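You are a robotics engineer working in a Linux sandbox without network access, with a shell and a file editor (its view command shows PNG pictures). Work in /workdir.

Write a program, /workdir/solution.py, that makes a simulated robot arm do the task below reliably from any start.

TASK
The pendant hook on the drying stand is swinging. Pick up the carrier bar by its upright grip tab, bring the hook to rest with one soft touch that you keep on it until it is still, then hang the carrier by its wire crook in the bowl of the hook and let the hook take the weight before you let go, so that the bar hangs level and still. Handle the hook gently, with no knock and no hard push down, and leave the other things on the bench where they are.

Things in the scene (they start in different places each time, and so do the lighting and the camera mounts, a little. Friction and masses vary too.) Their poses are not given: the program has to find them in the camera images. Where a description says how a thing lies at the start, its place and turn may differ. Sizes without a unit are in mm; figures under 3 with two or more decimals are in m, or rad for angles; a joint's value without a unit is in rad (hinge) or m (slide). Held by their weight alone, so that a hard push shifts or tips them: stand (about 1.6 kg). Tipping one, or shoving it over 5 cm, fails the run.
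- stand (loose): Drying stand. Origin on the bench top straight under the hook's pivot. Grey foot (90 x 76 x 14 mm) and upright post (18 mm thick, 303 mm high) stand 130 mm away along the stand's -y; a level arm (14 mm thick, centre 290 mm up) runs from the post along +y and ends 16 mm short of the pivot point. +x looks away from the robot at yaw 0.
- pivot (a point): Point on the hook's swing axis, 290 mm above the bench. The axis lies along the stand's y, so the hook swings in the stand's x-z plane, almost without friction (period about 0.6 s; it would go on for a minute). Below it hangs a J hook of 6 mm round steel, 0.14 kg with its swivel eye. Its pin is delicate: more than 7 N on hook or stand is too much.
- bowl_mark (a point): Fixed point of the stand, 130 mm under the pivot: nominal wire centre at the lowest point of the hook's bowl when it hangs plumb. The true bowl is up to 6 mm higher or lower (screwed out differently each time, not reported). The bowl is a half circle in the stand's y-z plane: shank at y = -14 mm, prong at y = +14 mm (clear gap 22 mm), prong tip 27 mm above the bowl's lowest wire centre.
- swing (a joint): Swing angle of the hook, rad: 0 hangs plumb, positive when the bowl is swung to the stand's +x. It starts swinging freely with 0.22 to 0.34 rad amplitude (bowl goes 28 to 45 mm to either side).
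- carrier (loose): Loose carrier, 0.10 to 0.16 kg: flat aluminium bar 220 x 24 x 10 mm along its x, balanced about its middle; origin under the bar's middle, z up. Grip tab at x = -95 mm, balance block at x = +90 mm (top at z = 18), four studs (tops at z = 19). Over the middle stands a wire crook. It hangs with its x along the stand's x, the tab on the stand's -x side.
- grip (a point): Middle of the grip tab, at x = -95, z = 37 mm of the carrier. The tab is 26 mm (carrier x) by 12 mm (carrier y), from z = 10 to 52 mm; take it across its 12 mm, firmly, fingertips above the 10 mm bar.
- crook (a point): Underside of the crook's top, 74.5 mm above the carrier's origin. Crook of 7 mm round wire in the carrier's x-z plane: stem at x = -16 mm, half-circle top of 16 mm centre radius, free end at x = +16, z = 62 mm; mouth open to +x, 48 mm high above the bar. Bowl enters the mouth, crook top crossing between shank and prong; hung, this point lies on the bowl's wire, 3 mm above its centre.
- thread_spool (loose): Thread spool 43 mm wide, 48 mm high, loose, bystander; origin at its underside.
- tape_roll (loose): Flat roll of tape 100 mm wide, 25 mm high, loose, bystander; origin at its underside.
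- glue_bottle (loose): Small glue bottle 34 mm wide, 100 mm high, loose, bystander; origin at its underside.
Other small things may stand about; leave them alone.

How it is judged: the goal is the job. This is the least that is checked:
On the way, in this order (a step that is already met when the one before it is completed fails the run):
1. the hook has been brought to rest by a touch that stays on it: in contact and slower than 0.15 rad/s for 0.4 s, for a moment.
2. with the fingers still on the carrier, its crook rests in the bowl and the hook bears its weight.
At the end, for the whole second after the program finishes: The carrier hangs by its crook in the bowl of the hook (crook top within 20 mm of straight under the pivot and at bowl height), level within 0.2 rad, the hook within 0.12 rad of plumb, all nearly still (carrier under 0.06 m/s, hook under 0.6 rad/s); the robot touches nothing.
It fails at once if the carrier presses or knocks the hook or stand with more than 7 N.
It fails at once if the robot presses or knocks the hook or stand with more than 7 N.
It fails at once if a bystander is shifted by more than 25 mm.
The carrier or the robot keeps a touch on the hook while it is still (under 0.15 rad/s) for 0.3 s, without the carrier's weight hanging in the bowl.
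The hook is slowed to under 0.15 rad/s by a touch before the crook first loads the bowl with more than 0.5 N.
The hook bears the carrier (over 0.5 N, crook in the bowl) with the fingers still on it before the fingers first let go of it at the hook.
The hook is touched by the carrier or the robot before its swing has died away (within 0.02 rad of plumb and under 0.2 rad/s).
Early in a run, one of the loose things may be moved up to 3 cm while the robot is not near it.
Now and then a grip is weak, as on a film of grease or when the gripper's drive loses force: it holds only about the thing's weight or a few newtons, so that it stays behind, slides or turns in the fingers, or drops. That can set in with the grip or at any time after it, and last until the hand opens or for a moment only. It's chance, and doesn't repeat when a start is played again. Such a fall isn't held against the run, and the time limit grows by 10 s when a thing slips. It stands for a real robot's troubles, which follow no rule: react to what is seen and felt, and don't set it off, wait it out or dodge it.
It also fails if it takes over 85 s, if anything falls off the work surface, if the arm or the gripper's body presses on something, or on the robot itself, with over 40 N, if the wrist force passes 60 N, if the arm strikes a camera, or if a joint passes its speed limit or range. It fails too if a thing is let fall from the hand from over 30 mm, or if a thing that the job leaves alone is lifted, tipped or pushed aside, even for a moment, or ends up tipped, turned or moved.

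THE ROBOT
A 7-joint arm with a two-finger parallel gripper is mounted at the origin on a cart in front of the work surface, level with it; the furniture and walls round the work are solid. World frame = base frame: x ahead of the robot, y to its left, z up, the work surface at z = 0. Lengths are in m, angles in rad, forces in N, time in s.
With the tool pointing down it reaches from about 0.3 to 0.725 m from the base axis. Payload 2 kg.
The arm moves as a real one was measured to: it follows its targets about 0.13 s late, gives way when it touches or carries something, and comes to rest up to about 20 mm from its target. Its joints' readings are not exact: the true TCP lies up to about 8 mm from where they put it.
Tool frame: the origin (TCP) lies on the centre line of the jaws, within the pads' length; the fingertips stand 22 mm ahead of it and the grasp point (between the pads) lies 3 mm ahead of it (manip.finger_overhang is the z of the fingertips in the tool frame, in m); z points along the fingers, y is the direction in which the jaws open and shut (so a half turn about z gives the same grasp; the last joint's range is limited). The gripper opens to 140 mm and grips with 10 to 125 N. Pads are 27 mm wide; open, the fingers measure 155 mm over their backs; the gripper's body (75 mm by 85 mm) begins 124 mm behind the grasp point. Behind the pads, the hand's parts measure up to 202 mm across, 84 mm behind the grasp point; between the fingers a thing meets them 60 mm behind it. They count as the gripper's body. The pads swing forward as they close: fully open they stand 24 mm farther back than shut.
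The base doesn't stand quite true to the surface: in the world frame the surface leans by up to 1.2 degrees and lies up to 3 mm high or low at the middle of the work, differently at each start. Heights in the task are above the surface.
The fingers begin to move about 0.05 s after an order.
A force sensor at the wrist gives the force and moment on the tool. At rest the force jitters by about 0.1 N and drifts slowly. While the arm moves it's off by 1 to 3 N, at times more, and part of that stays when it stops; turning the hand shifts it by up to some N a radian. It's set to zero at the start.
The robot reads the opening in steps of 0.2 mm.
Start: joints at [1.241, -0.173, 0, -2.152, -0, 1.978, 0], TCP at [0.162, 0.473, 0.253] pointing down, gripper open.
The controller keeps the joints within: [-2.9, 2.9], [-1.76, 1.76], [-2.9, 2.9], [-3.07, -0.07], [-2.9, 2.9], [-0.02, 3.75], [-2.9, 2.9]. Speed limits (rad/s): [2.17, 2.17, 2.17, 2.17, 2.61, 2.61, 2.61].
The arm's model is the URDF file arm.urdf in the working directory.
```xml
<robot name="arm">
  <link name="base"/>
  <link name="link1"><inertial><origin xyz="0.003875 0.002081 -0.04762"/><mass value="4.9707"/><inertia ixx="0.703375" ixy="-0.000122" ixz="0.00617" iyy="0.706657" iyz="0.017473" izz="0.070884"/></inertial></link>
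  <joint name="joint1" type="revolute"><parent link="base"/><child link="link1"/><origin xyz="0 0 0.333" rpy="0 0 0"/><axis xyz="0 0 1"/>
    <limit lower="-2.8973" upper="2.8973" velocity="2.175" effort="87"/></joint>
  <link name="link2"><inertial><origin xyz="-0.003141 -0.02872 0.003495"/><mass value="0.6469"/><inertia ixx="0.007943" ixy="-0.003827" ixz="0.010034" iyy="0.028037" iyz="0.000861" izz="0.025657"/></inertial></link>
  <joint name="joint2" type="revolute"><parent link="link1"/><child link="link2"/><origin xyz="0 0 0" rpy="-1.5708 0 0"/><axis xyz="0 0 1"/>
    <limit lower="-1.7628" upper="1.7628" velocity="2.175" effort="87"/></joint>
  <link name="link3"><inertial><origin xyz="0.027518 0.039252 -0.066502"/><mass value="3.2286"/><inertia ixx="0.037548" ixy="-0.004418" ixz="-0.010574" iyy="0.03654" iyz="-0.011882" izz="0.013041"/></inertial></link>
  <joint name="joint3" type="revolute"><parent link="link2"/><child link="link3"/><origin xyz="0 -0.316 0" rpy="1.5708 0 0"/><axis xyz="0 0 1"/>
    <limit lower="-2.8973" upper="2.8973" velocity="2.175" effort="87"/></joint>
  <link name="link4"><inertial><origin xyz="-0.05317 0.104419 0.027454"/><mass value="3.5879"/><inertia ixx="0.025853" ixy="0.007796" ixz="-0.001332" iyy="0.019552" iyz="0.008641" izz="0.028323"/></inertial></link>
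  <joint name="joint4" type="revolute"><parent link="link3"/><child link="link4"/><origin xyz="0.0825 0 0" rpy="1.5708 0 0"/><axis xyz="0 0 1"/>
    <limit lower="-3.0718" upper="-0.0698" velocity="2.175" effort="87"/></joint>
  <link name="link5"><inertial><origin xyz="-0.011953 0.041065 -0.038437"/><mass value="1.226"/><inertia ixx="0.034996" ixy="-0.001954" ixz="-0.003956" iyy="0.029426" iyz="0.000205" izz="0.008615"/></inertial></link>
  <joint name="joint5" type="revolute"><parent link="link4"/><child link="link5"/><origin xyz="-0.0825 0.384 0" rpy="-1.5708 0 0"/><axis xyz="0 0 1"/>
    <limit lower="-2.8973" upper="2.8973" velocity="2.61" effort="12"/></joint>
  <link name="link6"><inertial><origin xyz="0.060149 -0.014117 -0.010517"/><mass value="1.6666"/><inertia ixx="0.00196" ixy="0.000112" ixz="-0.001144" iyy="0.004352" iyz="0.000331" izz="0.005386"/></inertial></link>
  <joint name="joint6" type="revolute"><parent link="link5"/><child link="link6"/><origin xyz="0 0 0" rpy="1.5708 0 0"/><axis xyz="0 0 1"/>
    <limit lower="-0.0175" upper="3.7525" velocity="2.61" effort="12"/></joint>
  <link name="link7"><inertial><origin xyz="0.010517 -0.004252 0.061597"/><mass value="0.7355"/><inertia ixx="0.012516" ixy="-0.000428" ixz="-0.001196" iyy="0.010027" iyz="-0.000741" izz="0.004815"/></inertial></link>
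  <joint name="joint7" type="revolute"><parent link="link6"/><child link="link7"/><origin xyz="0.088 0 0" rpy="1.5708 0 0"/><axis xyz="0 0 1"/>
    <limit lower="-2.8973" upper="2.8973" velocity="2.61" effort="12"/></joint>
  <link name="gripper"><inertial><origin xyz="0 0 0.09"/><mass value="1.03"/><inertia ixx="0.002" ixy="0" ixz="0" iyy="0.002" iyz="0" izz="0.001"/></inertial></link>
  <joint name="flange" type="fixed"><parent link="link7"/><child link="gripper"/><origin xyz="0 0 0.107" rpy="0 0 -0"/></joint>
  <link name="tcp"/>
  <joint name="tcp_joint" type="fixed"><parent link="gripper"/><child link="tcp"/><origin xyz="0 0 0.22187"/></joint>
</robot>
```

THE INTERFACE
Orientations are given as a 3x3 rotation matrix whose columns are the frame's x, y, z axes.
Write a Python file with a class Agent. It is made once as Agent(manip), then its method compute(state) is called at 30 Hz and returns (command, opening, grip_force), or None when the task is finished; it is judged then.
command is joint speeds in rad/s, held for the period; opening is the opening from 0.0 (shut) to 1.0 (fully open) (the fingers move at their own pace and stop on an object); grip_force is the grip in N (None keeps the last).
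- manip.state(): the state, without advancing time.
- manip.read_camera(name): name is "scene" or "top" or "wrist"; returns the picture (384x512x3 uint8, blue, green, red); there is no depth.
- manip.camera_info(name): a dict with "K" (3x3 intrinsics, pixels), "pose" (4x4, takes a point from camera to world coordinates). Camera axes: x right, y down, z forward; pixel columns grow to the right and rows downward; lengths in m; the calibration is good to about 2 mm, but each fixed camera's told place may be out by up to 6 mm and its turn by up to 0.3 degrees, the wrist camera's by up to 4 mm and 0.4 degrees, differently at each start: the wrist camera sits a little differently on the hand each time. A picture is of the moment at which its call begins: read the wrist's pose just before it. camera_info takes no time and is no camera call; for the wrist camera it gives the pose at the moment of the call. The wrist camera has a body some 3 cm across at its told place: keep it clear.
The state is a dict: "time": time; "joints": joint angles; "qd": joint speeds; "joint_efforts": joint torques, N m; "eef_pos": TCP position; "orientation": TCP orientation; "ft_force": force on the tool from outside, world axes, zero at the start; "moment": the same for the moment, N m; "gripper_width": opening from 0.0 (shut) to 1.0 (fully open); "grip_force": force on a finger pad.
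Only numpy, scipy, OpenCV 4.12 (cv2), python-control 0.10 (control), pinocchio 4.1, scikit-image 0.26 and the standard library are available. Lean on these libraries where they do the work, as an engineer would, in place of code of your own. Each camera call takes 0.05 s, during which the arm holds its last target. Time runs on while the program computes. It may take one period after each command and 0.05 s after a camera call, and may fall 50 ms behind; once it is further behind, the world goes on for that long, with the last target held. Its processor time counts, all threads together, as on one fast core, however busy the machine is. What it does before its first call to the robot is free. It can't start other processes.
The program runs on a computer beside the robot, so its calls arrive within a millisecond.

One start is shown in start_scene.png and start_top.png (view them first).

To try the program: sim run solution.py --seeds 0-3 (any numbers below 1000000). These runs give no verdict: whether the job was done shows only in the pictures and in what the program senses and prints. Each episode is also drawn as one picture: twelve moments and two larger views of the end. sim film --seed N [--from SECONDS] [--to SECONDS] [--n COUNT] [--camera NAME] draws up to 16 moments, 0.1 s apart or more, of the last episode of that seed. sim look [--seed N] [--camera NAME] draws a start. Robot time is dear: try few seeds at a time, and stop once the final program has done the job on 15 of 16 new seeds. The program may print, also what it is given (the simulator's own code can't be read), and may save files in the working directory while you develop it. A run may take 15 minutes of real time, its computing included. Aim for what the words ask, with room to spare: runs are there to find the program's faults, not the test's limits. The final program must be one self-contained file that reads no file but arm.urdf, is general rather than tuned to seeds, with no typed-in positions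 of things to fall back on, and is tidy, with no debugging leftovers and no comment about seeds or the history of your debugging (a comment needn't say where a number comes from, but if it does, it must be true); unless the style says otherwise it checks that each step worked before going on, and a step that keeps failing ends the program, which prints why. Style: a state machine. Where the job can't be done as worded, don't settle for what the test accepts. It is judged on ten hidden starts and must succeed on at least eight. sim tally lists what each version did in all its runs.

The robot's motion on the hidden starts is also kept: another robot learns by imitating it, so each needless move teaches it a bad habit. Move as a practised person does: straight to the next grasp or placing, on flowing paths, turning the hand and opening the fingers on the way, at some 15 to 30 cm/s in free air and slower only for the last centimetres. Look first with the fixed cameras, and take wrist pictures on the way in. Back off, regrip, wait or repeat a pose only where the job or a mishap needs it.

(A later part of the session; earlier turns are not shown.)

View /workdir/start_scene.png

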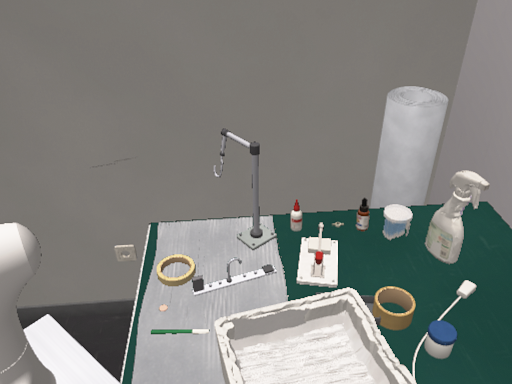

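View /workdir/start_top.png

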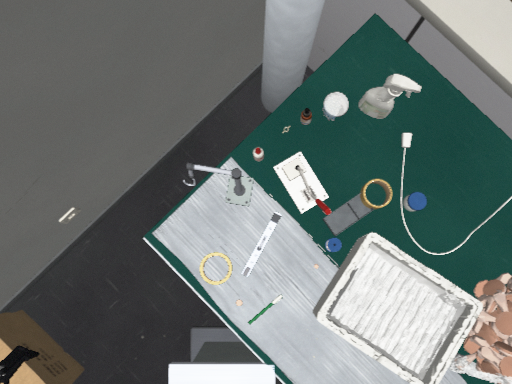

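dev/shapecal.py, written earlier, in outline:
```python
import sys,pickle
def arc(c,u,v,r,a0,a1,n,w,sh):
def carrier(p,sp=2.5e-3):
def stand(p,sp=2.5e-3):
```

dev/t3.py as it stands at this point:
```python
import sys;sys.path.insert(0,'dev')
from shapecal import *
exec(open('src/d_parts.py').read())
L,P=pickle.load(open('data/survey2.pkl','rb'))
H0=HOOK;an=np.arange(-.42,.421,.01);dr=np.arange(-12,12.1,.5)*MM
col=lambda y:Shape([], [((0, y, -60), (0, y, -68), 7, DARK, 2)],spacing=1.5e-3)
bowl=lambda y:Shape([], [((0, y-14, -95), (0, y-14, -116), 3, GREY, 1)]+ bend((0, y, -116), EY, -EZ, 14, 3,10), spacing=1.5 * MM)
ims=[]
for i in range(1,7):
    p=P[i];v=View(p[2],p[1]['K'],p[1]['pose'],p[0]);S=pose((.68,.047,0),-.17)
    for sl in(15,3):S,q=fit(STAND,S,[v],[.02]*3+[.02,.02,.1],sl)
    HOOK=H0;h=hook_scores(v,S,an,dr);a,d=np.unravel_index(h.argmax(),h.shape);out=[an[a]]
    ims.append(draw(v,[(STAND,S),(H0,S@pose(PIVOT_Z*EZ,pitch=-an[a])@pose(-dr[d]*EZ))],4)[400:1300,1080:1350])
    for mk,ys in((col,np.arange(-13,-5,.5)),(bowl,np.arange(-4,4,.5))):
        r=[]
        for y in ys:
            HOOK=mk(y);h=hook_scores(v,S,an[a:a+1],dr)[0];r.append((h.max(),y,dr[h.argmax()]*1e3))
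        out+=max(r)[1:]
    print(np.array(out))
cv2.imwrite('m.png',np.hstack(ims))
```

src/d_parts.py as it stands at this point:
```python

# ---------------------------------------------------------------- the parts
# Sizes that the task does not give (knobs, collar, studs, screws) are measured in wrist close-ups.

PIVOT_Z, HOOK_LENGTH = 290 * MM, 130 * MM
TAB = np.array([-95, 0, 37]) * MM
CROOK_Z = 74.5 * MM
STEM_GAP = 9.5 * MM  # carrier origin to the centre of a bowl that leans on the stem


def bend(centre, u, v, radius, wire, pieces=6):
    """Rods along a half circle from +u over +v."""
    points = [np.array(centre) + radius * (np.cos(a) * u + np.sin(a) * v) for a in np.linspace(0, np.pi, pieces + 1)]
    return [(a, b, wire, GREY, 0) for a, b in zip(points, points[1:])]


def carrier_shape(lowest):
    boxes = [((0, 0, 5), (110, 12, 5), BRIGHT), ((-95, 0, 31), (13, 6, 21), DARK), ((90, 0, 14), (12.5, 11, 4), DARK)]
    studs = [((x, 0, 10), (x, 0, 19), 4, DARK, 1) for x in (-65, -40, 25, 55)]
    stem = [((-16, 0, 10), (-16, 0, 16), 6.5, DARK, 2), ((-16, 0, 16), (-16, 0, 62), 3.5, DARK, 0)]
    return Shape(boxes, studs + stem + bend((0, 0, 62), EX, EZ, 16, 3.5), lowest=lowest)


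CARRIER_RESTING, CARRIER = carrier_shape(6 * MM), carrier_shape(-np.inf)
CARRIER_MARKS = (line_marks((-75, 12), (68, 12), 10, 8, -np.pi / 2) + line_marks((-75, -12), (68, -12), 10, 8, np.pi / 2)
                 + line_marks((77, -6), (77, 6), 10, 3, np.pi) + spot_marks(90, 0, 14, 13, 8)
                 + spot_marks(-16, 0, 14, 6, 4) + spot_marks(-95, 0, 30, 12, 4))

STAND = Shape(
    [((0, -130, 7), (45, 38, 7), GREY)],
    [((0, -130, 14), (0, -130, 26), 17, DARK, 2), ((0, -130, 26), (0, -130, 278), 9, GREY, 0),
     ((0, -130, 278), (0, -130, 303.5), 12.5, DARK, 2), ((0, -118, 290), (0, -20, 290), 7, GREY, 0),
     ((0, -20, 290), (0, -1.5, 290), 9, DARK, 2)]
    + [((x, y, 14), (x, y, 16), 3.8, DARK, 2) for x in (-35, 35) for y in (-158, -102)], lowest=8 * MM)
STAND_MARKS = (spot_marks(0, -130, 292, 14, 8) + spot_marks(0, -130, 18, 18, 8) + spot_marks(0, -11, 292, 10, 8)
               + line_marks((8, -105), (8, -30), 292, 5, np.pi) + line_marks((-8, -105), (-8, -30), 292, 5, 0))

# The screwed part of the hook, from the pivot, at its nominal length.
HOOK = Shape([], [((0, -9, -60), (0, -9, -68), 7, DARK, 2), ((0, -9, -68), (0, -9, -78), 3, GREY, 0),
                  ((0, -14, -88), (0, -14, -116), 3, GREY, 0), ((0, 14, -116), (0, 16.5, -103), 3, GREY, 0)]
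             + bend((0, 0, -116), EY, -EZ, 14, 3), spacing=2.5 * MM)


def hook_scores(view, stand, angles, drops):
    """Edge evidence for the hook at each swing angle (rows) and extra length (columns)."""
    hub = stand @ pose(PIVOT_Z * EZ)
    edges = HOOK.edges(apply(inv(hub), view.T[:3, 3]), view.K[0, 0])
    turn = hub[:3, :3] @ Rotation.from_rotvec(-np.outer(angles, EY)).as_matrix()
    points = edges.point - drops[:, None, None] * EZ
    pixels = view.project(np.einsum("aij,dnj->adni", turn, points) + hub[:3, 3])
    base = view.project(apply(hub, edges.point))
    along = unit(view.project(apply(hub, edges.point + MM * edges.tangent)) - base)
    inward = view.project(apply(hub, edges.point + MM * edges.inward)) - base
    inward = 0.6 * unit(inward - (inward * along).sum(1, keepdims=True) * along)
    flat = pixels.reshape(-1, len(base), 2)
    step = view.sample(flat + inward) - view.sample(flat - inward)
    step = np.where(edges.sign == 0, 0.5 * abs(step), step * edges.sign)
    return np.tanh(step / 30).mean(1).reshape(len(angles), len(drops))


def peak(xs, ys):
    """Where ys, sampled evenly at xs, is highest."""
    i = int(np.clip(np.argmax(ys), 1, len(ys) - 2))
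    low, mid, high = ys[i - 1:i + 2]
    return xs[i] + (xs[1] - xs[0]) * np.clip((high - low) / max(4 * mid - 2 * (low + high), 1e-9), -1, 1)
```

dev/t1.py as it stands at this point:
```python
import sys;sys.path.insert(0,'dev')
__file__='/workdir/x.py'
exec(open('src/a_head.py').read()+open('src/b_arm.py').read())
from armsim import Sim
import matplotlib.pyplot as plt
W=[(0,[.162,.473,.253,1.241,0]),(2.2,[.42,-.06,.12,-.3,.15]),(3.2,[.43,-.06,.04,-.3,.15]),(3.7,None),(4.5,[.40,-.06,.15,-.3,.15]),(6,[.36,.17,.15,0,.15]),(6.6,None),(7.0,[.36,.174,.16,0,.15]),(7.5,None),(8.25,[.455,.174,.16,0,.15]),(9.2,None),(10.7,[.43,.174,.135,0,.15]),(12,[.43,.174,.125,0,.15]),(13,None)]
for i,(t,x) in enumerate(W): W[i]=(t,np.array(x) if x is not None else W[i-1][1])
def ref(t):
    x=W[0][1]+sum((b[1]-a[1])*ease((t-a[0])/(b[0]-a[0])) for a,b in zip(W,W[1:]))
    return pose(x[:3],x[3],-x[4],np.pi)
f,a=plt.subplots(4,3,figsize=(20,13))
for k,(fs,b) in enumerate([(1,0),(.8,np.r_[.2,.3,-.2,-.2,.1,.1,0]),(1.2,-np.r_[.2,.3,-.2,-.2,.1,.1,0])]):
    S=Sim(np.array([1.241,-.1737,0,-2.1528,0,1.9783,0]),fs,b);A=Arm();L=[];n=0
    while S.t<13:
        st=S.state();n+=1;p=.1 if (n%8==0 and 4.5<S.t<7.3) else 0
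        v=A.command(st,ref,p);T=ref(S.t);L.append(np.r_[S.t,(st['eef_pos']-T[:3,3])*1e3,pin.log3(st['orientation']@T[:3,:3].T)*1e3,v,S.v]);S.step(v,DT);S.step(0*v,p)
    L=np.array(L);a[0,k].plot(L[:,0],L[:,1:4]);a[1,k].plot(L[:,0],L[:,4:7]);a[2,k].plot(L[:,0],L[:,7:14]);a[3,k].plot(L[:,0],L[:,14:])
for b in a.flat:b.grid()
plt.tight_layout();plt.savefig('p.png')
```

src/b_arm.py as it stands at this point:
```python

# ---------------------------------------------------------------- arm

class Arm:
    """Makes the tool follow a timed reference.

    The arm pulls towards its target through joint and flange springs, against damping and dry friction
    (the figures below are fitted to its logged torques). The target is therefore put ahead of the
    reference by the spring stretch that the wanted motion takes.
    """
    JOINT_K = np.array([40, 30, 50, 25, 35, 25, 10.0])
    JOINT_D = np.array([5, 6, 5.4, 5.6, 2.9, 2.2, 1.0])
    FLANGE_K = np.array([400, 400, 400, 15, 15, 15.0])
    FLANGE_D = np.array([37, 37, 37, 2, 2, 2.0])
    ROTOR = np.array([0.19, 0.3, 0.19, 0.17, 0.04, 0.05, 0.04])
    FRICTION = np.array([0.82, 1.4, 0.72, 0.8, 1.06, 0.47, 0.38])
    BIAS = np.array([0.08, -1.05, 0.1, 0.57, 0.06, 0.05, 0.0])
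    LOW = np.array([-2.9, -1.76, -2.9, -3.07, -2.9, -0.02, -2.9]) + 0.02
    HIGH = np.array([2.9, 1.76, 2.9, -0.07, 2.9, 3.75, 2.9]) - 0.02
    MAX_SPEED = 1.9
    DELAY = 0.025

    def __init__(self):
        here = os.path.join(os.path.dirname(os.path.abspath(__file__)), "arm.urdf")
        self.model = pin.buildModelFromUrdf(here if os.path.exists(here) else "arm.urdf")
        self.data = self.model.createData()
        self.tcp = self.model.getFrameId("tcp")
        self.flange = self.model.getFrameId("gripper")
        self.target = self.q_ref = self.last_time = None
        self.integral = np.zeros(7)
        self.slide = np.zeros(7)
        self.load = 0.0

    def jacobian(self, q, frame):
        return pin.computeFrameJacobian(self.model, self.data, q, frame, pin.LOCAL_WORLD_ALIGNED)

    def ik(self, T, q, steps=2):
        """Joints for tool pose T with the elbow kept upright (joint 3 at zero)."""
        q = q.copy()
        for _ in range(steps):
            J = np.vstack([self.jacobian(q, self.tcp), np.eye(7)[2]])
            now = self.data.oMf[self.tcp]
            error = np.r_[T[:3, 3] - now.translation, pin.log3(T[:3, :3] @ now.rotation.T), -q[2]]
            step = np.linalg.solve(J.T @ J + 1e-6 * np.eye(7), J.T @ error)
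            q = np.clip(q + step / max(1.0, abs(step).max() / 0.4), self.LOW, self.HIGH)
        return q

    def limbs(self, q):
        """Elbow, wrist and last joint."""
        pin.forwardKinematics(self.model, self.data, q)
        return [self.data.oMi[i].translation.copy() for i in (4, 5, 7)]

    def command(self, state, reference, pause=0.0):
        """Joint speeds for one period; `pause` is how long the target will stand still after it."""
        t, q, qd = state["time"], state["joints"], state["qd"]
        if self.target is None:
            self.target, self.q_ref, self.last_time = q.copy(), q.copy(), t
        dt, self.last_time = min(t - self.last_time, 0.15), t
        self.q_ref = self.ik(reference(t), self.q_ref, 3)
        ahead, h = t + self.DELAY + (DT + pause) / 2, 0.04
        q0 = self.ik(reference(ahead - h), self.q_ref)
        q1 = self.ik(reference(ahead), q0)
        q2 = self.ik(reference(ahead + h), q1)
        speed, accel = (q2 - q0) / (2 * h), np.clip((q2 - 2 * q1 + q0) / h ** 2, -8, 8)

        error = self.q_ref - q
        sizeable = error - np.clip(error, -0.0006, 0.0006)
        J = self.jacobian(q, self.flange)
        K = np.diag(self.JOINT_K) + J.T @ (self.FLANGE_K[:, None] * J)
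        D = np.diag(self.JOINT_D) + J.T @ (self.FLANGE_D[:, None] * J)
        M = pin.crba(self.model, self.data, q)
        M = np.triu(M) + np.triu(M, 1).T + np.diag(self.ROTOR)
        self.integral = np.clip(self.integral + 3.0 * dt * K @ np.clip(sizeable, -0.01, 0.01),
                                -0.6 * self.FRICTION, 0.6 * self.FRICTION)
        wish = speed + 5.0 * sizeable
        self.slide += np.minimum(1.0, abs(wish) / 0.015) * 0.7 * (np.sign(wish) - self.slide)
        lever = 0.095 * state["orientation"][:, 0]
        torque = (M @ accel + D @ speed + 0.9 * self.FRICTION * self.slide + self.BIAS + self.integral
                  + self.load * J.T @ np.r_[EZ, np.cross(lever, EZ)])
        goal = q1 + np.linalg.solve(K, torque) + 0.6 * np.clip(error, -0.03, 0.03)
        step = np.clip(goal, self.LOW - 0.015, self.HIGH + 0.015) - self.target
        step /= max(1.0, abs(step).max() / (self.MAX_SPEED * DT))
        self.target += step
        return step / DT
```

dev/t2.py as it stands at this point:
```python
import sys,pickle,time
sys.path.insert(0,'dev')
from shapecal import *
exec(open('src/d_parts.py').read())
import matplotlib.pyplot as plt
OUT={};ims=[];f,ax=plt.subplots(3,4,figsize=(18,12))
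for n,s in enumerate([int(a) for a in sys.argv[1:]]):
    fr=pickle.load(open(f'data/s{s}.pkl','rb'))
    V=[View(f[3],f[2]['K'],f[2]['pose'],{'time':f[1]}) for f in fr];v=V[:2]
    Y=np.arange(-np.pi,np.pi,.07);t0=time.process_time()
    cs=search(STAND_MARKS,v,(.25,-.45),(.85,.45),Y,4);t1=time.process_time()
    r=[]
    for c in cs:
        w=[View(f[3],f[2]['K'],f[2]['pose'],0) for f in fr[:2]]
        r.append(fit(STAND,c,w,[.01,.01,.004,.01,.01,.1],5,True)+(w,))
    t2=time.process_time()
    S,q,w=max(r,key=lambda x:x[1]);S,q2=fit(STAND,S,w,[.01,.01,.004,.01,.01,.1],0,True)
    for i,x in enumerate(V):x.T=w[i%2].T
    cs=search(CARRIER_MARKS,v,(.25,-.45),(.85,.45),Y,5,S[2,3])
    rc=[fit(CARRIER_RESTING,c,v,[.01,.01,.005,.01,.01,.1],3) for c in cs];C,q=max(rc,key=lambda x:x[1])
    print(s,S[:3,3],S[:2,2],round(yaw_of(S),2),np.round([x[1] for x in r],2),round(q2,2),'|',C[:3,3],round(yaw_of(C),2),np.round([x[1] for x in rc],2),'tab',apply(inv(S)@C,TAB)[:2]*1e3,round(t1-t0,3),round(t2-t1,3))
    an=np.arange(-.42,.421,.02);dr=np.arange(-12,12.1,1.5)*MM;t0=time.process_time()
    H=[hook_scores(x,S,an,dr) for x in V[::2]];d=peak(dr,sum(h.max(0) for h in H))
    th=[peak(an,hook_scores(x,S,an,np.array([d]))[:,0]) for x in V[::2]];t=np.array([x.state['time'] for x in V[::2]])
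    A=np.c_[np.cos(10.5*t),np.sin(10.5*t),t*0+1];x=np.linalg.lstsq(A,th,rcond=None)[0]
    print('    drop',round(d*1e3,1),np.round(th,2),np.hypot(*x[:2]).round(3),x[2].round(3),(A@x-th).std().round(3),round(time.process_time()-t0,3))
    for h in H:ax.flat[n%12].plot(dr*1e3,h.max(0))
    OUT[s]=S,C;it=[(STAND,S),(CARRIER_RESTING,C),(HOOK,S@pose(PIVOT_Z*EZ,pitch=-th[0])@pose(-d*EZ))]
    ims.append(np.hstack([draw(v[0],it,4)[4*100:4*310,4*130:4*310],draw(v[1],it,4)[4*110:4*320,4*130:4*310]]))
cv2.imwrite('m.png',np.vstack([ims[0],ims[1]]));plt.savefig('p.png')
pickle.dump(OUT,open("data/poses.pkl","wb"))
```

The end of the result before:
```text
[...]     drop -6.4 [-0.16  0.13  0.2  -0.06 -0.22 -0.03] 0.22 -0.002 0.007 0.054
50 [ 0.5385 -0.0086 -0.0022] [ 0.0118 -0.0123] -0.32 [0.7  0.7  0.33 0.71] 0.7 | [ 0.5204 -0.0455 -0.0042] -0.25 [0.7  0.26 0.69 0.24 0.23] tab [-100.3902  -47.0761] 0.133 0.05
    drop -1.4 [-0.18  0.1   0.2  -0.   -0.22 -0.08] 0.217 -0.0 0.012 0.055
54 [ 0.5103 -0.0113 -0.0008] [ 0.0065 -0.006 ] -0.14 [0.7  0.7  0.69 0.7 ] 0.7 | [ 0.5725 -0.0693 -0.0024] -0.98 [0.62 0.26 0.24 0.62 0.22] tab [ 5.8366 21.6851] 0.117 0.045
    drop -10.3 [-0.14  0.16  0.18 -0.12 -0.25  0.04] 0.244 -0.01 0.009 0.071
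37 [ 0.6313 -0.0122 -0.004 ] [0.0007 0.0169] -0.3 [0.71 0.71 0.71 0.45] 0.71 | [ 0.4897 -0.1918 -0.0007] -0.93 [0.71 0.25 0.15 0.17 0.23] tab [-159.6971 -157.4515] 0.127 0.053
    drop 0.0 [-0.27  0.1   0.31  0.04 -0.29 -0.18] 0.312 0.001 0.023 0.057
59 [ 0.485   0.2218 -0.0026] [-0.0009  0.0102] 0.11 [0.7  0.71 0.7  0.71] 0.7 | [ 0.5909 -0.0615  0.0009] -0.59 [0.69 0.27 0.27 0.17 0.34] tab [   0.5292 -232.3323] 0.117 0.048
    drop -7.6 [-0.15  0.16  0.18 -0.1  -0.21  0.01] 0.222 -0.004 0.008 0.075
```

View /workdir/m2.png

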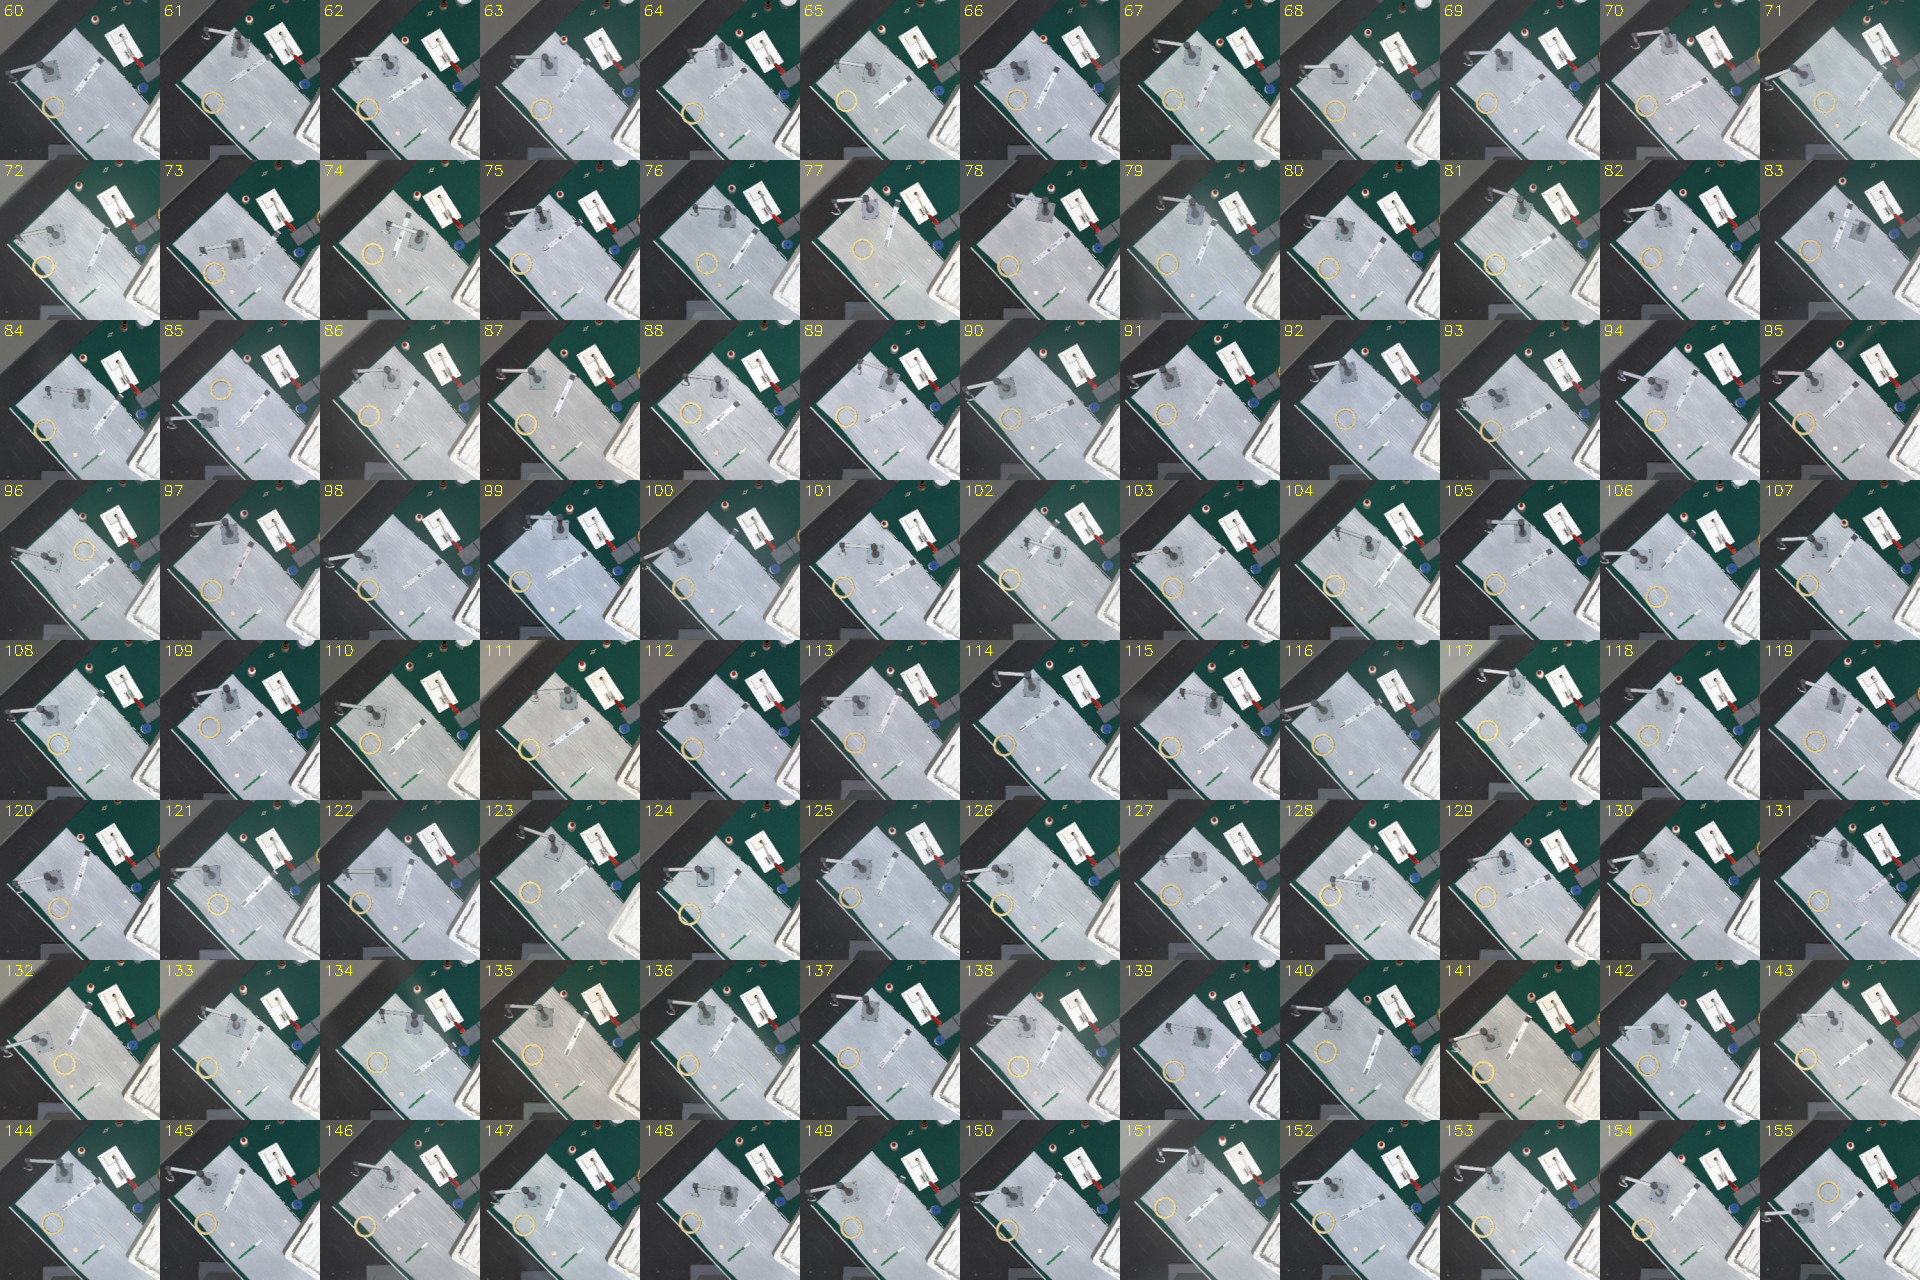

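```bash
cd /workdir; python3 - <<'E'
s=open('src/d_parts.py').read()
s=s.replace("((0, -9, -60), (0, -9, -68), 7, DARK, 2), ((0, -9, -68), (0, -9, -78), 3, GREY, 0)","((0, -8.5, -56), (0, -8.5, -64), 7, DARK, 2), ((0, -8.5, -64), (0, -8.5, -74), 3, GREY, 0)")
open('src/d_parts.py','w').write(s)
s=open('src/b_arm.py').read()
a=s.index('    def ik(');b=s.index('    def limbs')
s=s[:a]+'''    def ik(self, T, q, steps=2):
        """Joints for tool pose T, twisting the upper arm and the forearm as little as will do."""
        weight = np.array([10, 10, 10, 1, 1, 1.0])
        twist = np.array([0, 0, 1, 0, 1, 0, 0]) * 0.015 ** 2
        for _ in range(steps):
            J = weight[:, None] * self.jacobian(q, self.tcp)
            now = self.data.oMf[self.tcp]
            error = weight * np.r_[T[:3, 3] - now.translation, pin.log3(T[:3, :3] @ now.rotation.T)]
            step = np.linalg.solve(J.T @ J + np.diag(twist + 1e-4), J.T @ error - twist * q)
            q = np.clip(q + step / max(1.0, abs(step).max() / 0.4), self.LOW, self.HIGH)
        return q

'''+s[b:]
open('src/b_arm.py','w').write(s)
E
cat > src/e_plan.py <<'E'

# ---------------------------------------------------------------- planning
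# The hand frame is the tool frame turned upright: z runs from the TCP up towards the wrist.
# A hand pose is planned as x, y, z, yaw, pitch, roll.

UPRIGHT = np.diag([1.0, -1, -1, 1])
TURN_COST = np.array([1, 1, 1, 0.16, 0.3, 0.3])  # metres that count as much as a radian

# Spheres (x, y, z, radius) and capsules (end, end, radius) for keeping clear.
HAND_BALLS = MM * np.array(
    [(0, side * y, z, r) for y, z, r in ((24, -5, 17), (28, 28, 20), (38, 60, 24), (50, 88, 26), (42, 118, 26))
     for side in (1, -1)]
    + [(0, 0, 145, 44), (0, 0, 180, 44), (0, 0, 215, 44), (-67, -6, 201, 26), (0, 0, 255, 48),
       (42, -42, 252, 40), (0, 0, 305, 50), (0, 0, 360, 52)])
CARRIER_BALLS = MM * np.array([(x, 0, 7, 14) for x in np.linspace(-100, 100, 9)]
                              + [(-16, 0, 40, 10), (-8, 0, 70, 13), (8, 0, 70, 13)])
STAND_RODS = [((0, -130, 0), (0, -130, 292), 13), ((0, -130, 290), (0, -8, 290), 10),
              ((-28, -113, -3), (28, -113, -3), 24), ((-28, -147, -3), (28, -147, -3), 24),
              ((0, -9, 290), (-38, -9, 175), 8), ((0, -9, 290), (38, -9, 175), 8), ((-30, 0, 174), (30, 0, 174), 19)]
CARRIER_RODS = [((-16, 0, 10), (-16, 0, 70), 6), ((-10, 0, 70), (10, 0, 70), 12)]


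def capsules(T, rods):
    a, b, radius = (np.array([rod[i] for rod in rods], float) * MM for i in range(3))
    return apply(T, a), apply(T, b), radius


def join(*groups):
    return tuple(np.concatenate(field) for field in zip(*groups))


def hand_rods(opening):
    """The hand as the cameras see it, for a jaw opening in mm."""
    half = opening / 2
    rods = [((0, -40, 130), (0, 40, 130), 14), ((0, 0, 175), (0, 0, 370), 42), ((20, -20, 252), (48, -48, 252), 34)]
    for side in (1, -1):
        rods += [((x, side * (half + 6), -16), (x, side * (half + 6), 45), 7) for x in (-7, 7)]
        rods += [((0, side * (half + 14), 45), (0, side * 26, 135), 15),
                 ((0, side * (half + 32), 60), (0, side * 40, 150), 24)]
    return rods


def to_vector(T):
    return np.r_[T[:3, 3], pin.rpy.matrixToRpy(T[:3, :3])[::-1]]


def to_pose(x):
    return pose(x[:3], *x[3:])


def grasp_on(carrier, lean):
    """Hand pose for taking the tab; a positive lean tips the wrist back, away from the crook."""
    return carrier @ pose(TAB + (1 + 3 * min(abs(lean) / 0.4, 1)) * MM * EZ, pitch=-lean) @ pose(3 * MM * EZ)


class Planner:
    """Smooth hand paths that keep hand, wrist and load clear of the given capsules."""
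    SHOULDER = np.array([0, 0, 0.333])
    REACH = 0.222, 0.68  # shoulder to wrist centre
    MARGIN = 0.035

    def __init__(self, obstacles, floor, grip=None):
        self.obstacles, self.floor = obstacles, floor
        self.balls = HAND_BALLS
        if grip is not None:
            self.balls = np.vstack([HAND_BALLS, np.c_[apply(grip, CARRIER_BALLS[:, :3]), CARRIER_BALLS[:, 3]]])
        self.radius = np.r_[self.balls[:, 3], [0.058] * 4]

    def body(self, x):
        """Sphere centres and shoulder-to-wrist distances for hand poses x (n, 6)."""
        R = Rotation.from_euler("ZYX", x[:, 3:]).as_matrix()
        centres = x[:, None, :3] + (R @ self.balls[:, :3].T).transpose(0, 2, 1)
        last_joint = x[:, :3] + 0.329 * R[:, :, 2]
        left = unit(np.cross(EZ, last_joint))
        wrist = last_joint - 0.088 * unit(np.cross(left, R[:, :, 2]))
        span = np.linalg.norm(wrist - self.SHOULDER, axis=1, keepdims=True)
        out = (wrist - self.SHOULDER) / span
        along = (span ** 2 + 0.3266 ** 2 - 0.3928 ** 2) / (2 * span)
        elbow = self.SHOULDER + along * out + np.sqrt(np.maximum(0.3266 ** 2 - along ** 2, 0)) * np.cross(out, left)
        arm = [wrist - 0.015 * left, wrist + 0.06 * left] + [
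            wrist + share * (elbow - wrist) + aside * left for share, aside in ((0.25, 0.05), (0.55, 0.01))]
        return np.concatenate([centres, np.stack(arm, 1)], 1), span[:, 0]

    def gaps(self, centres):
        a, b, radius = self.obstacles
        return segment_distance(centres, a, b) - radius - self.radius[:, None]

    def clearance(self, H):
        """Least gap at hand pose H; negative also when it is out of reach."""
        centres, span = self.body(to_vector(H)[None])
        return self.gaps(centres).min() if self.REACH[0] < span[0] < self.REACH[1] else -1.0

    def plan(self, start, goal, lead_out, lead_in):
        """Poses along a path that leaves along `lead_out` and arrives against `lead_in`, and its least gap."""
        head = [start] + [start + np.r_[lead, 0, 0, 0] for lead in [lead_out] if lead is not None]
        tail = [goal + np.r_[share * lead_in, 0, 0, 0] for share in (1, 0.5) if lead_in is not None] + [goal]
        count = len(head) + 3 + len(tail)
        knots = np.r_[0, 0, 0, np.linspace(0, 1, count - 2), 1, 1, 1]
        coarse, fine = (BSpline.design_matrix(np.linspace(0, 1, n), knots, 3).toarray() for n in (22, 150))
        straight = np.linspace(head[-1], tail[0], 5)[1:-1]
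        ends = self.body(np.array([start, goal]))[0]
        end_gaps = self.gaps(ends)
        low_balls = np.r_[0, 1, len(HAND_BALLS):len(self.balls)]
        end_heights = ends[:, low_balls, 2] - self.floor - self.radius[low_balls]

        def controls(free):
            points = np.tile(np.vstack([head, straight, tail]), (len(free), 1, 1))
            points[:, len(head):len(head) + 3, :5] += free.reshape(-1, 3, 5) / TURN_COST[:5]
            return points

        def faults(x):
            """Gaps and the shortfalls of gap, height and reach; near the ends less is asked."""
            centres, span = self.body(x)
            gaps = self.gaps(centres)
            away = [np.linalg.norm((x - end) * TURN_COST, axis=1)[:, None, None] for end in (start, goal)]
            margin = np.minimum(self.MARGIN, np.minimum(*(g + 0.15 * d for g, d in zip(end_gaps, away))))
            height = centres[:, low_balls, 2] - self.floor - self.radius[low_balls]
            ramp = np.minimum(*(h + 2.0 * np.linalg.norm(centres[:, low_balls, :2] - end[low_balls, :2], axis=2)
                                for h, end in zip(end_heights, ends)))
            return gaps, np.c_[12 * np.maximum(margin - gaps, 0).max(2),
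                               1.5 * np.maximum(np.minimum(ramp, 0.06) - height, 0),
                               0.4 * np.maximum(np.minimum(ramp, 0.105) - height, 0),
                               10 * np.maximum(np.maximum(self.REACH[0] - span, span - self.REACH[1]), 0)]

        def residuals(free):
            points = controls(free)
            shortfalls = faults((coarse @ points).reshape(-1, 6))[1].reshape(len(free), -1)
            scaled = points * TURN_COST
            return np.c_[shortfalls, np.diff(scaled, 1, 1).reshape(len(free), -1),
                         0.7 * np.diff(scaled, 2, 1).reshape(len(free), -1)]

        def jacobian(free):
            r = residuals(free + np.vstack([np.zeros(15), 1e-5 * np.eye(15)]))
            return (r[1:] - r[0]).T / 1e-5

        best = None
        for detour in ((-0.06, 0, 0), (-0.08, 0.12, 0), (0, 0.15, 0.03), (-0.05, -0.1, 0.05), (0, 0, 0.25)):
            result = least_squares(lambda free: residuals(free[None])[0], np.tile(detour + (0, 0), 3), jacobian,
                                   x_scale=0.05, ftol=3e-3, max_nfev=22)
            path = fine @ controls(result.x[None])[0]
            gaps, shortfalls = faults(path)
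            if best is None or result.cost < best[0]:
                best = result.cost, path, gaps.min()
            if shortfalls[:, :len(self.radius)].max() < 12 * 0.008:
                break
        return best[1:]


def timed(path, top_speed, creep):
    """A path as a function of time, and its duration. It ends at `creep` speed over the last centimetres."""
    steps = np.diff(path, axis=0) * TURN_COST
    ds = np.linalg.norm(steps, axis=1) + 1e-9
    s = np.r_[0, np.cumsum(ds)]
    bend = np.r_[0, np.linalg.norm(np.diff(unit(steps), axis=0), axis=1) / ds[1:], 0]
    speed = np.minimum(np.minimum(top_speed, np.sqrt(0.7 / (bend + 1e-6))), creep + 2.0 * (s[-1] - s))
    speed[[0, -1]] = 0
    speed = np.sqrt((speed ** 2 + 2 * 0.7 * abs(s[:, None] - s)).min(1))
    t = np.r_[0, np.cumsum(2 * ds / (speed[1:] + speed[:-1]))] + 0.14
    clock = np.arange(0, t[-1] + 0.16, 0.02)
    progress = ndimage.gaussian_filter1d(np.interp(clock, t, s), 3, mode="nearest", truncate=2.5)
    return CubicSpline(clock, CubicSpline(s + 1e-9 * np.arange(len(s)), path)(progress), bc_type="clamped"), clock[-1]


class Motion:
    """The hand's reference: a resting pose plus overlapping strokes, so that corrections blend in."""

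    def __init__(self, H):
        self.rest, self.strokes = to_vector(H), []

    def at(self, t):
        return self.rest + sum(stroke(min(max(t - start, 0), span)) for start, span, stroke in self.strokes)

    def tool(self, t):
        return to_pose(self.at(t)) @ UPRIGHT

    @property
    def goal(self):
        return self.at(np.inf)

    @property
    def end(self):
        return max([start + span for start, span, _ in self.strokes], default=0.0)

    def add(self, start, span, stroke):
        self.strokes.append((start, span, stroke))

    def forget(self, t):
        """Fold the strokes that are over into the resting pose."""
        self.rest = self.rest + sum(stroke(span) for start, span, stroke in self.strokes if start + span < t)
        self.strokes = [each for each in self.strokes if each[0] + each[1] >= t]

    def go(self, H, start, span):
        """Add the stroke that makes the motion end at H."""
        change = to_vector(H) - self.goal
        change[3:] = wrap(change[3:])
        self.add(start, span, lambda t: change * ease(t / span))

    def halt(self, now, span):
        speed = (self.at(now + 0.01) - self.at(now - 0.01)) / 0.02
        self.rest, self.strokes = self.at(now), []
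        self.add(now, span, lambda t: speed * (t - t ** 3 / span ** 2 + t ** 4 / (2 * span ** 3)))

E
cat > dev/t4.py <<'E'
import sys,pickle,time;sys.path.insert(0,'dev')
from shapecal import *
for f in('b_arm','d_parts','e_plan'):exec(open(f'src/{f}.py').read())
import matplotlib.pyplot as plt
O=pickle.load(open('data/poses.pkl','rb'));f,ax=plt.subplots(4,5,figsize=(22,16));A=Arm()
def chk(path,q,v,c):
    fn,T=timed(path,v,c);Q=[];E=0
    for t in np.arange(0,T,DT):
        H=to_pose(fn(t))@UPRIGHT;q=A.ik(H,q,3);Q.append(q);A.jacobian(q,A.tcp);E=np.maximum(E,abs(offset(H,A.data.oMf[A.tcp].homogeneous)))
    return q,f'T {T:.1f} qd {abs(np.diff(Q,axis=0)).max()*30:.2f} err {E[:3].max()*1e3:.1f} {E[3:].max():.3f} q3q5 {abs(np.array(Q)[:,[2,4]]).max(0).round(2)}'
for a,(s,(S,C)) in zip(ax.flat,O.items()):
    P=Planner(capsules(S,STAND_RODS),0);Ls=[0,.15,.3,.45,.6,.75,.9,-.15,-.3,-.45]
    cl=[P.clearance(grasp_on(C,l)) for l in Ls];W=S@pose((-.06,0,.121))
    print(s,np.round(np.array(cl)*1e3).astype(int),[P.clearance(grasp_on(W,l))>0 for l in Ls[:5]])
    l=next((l for l,c in zip(Ls,cl) if c>.02),Ls[np.argmax(cl)]);G=grasp_on(C,l);t0=time.process_time()
    p1,g1=Planner(join(capsules(S,STAND_RODS),capsules(C,CARRIER_RODS)),0).plan(np.r_[.162,.473,.253,1.241,0,0],to_vector(G),None,.09*G[:3,2]);t1=time.process_time()
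    if abs(l)>.3:W=S@pose((-.08,0,.0))
    grip=inv(G)@C;p2,g2=Planner(capsules(S,STAND_RODS),0,grip).plan(to_vector(G),to_vector(W@inv(grip)),.04*EZ,None);t2=time.process_time()
    q,r1=chk(p1,np.array([1.241,-.1737,0,-2.1528,0,1.9783,0]),.3,.06);q,r2=chk(p2,q,.25,.1)
    print('   ',l,f'gap {g1*1e3:.0f} cpu {t1-t0:.2f}',r1,f'| gap {g2*1e3:.0f} cpu {t2-t1:.2f}',r2)
    a.plot(p1[:,0],p1[:,1],'g');a.plot(p2[:,0],p2[:,1],'b');a.plot(.7+p1[:,2],p1[:,1],'g:');a.plot(.7+p2[:,2],p2[:,1],'b:')
    for x in p2[::15]:e=apply(to_pose(x)@grip,np.array([[-.11,0,0],[.11,0,0]]));a.plot(e[:,0],e[:,1],'k',lw=.5)
    e=apply(S,np.array([[0,-.13,0],[0,0,0]]));a.plot(e[:,0],e[:,1],'r-o');a.set_aspect(1);a.set_title(s)
plt.tight_layout();plt.savefig('p.png',dpi=85)
E
OMP_NUM_THREADS=1 python3 dev/t4.py
```

View /workdir/p.png

```text
28 [-47 -35 -18   2  21  41  44 -50 -39 -36] [np.True_, np.True_, np.True_, np.True_, np.True_]
    0.6 gap 21 cpu 0.03 T 3.4 qd 3.60 err 0.1 0.001 q3q5 [0.62 1.43] | gap 21 cpu 0.06 T 2.0 qd 0.86 err 0.0 0.001 q3q5 [0.39 1.5 ]
50 [    7    42    50 -1000 -1000 -1000 -1000   -30   -32   -37] [np.True_, np.True_, np.True_, False, False]
    0.15 gap 42 cpu 0.02 T 3.3 qd 0.75 err 0.0 0.000 q3q5 [0.02 0.06] | gap -4 cpu 0.08 T 1.4 qd 0.96 err 0.0 0.000 q3q5 [0.04 0.06]
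54 [-46 -26 -11   6  24  42  55 -51 -50 -32] [np.True_, np.True_, False, False, False]
    0.6 gap 24 cpu 0.12 T 3.5 qd 1.24 err 0.0 0.000 q3q5 [0.35 1.11] | gap 18 cpu 0.70 T 3.4 qd 14.67 err 356.4 0.474 q3q5 [0.95 1.11]
37 [84 84 84 84 84 84 84 78 62 57] [np.True_, np.True_, np.True_, np.True_, np.True_]
    0 gap 57 cpu 0.02 T 3.7 qd 0.76 err 0.0 0.000 q3q5 [0.   0.01] | gap -4 cpu 0.05 T 2.1 qd 0.74 err 0.0 0.000 q3q5 [0.01 0.02]
59 [ 34  21   9   0  -7 -10 -10  37  38  38] [np.True_, np.True_, np.True_, False, False]
    0 gap 33 cpu 0.05 T 3.7 qd 0.79 err 0.0 0.000 q3q5 [0.   0.02] | gap -4 cpu 0.37 T 2.9 qd 0.82 err 0.0 0.000 q3q5 [0.01 0.02]
0 [   83    83    83 -1000 -1000 -1000 -1000    83    72    46] [np.True_, np.True_, np.True_, np.True_, np.True_]
    0 gap 57 cpu 0.03 T 3.4 qd 0.78 err 0.0 0.000 q3q5 [0.   0.02] | gap -4 cpu 0.08 T 2.4 qd 0.87 err 0.0 0.000 q3q5 [0.01 0.02]
1 [108 108 108 108 108 108 108  95  69  51] [np.True_, np.True_, np.True_, np.True_, np.True_]
    0 gap 57 cpu 0.03 T 3.6 qd 0.70 err 0.0 0.000 q3q5 [0. 0.] | gap -4 cpu 0.07 T 2.0 qd 0.68 err 0.0 0.000 q3q5 [0.   0.02]
2 [  127   127   127   127 -1000 -1000 -1000   127   125   116] [np.True_, np.True_, np.True_, np.True_, False]
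    0 gap 57 cpu 0.03 T 3.7 qd 0.81 err 0.0 0.000 q3q5 [0.01 0.02] | gap -4 cpu 0.06 T 2.4 qd 0.84 err 0.0 0.000 q3q5 [0.01 0.02]
3 [  132   132   132   132 -1000 -1000 -1000   122    97    81] [np.True_, np.True_, np.True_, np.True_, False]
    0 gap 57 cpu 0.02 T 3.7 qd 0.82 err 0.0 0.000 q3q5 [0. 0.] | gap -4 cpu 0.06 T 2.0 qd 0.79 err 0.0 0.000 q3q5 [0.   0.01]
4 [92 92 93 93 93 93 92 93 85 79] [np.True_, np.True_, np.True_, np.True_, np.True_]
    0 gap 57 cpu 0.02 T 3.5 qd 0.72 err 0.0 0.000 q3q5 [0. 0.] | gap -4 cpu 0.05 T 2.2 qd 0.72 err 0.0 0.000 q3q5 [0.01 0.01]
5 [128 128 129 129 129 129 129 129 129 129] [np.True_, np.True_, np.True_, np.True_, False]
    0 gap 57 cpu 0.02 T 3.5 qd 0.73 err 0.0 0.000 q3q5 [0.   0.01] | gap -4 cpu 0.05 T 2.2 qd 0.75 err 0.0 0.000 q3q5 [0.01 0.02]
6 [  145   149   149   149 -1000 -1000 -1000   131    93    61] [np.True_, np.True_, np.True_, np.True_, np.True_]
    0 gap 57 cpu 0.02 T 3.5 qd 0.74 err 0.0 0.000 q3q5 [0. 0.] | gap -4 cpu 0.06 T 1.8 qd 0.69 err 0.0 0.000 q3q5 [0.   0.01]
7 [   95    95    95    95 -1000 -1000 -1000    87    66    55] [np.True_, np.True_, np.True_, np.True_, np.True_]
    0 gap 57 cpu 0.02 T 3.6 qd 0.79 err 0.0 0.000 q3q5 [0.   0.01] | gap -4 cpu 0.08 T 2.2 qd 0.81 err 0.0 0.000 q3q5 [0.01 0.02]
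8 [67 67 68 68 68 68 68 66 65 65] [np.True_, np.True_, np.True_, False, False]
    0 gap 57 cpu 0.02 T 3.6 qd 0.74 err 0.0 0.000 q3q5 [0. 0.] | gap -4 cpu 0.05 T 2.3 qd 0.81 err 0.0 0.000 q3q5 [0.01 0.01]
9 [50 50 51 51 51 51 51 50 51 51] [np.True_, np.True_, np.True_, np.True_, False]
    0 gap 50 cpu 0.02 T 3.5 qd 0.69 err 0.0 0.000 q3q5 [0. 0.] | gap -4 cpu 0.07 T 2.4 qd 0.79 err 0.0 0.000 q3q5 [0.01 0.02]
10 [  125   125   125   125 -1000 -1000 -1000   114    82    59] [np.True_, np.True_, np.True_, np.True_, np.True_]
    0 gap 57 cpu 0.03 T 3.5 qd 0.74 err 0.0 0.000 q3q5 [0.   0.01] | gap -4 cpu 0.07 T 2.1 qd 0.73 err 0.0 0.000 q3q5 [0.01 0.02]
11 [-15 -35 -47 -41 -30 -16  -1  -5  21  46] [np.True_, np.True_, False, False, False]
    -0.3 gap 21 cpu 0.05 T 3.8 qd 0.62 err 0.0 0.000 q3q5 [0.08 0.17] | gap -5 cpu 0.51 T 2.6 qd 0.91 err 0.0 0.000 q3q5 [0.08 0.17]
```

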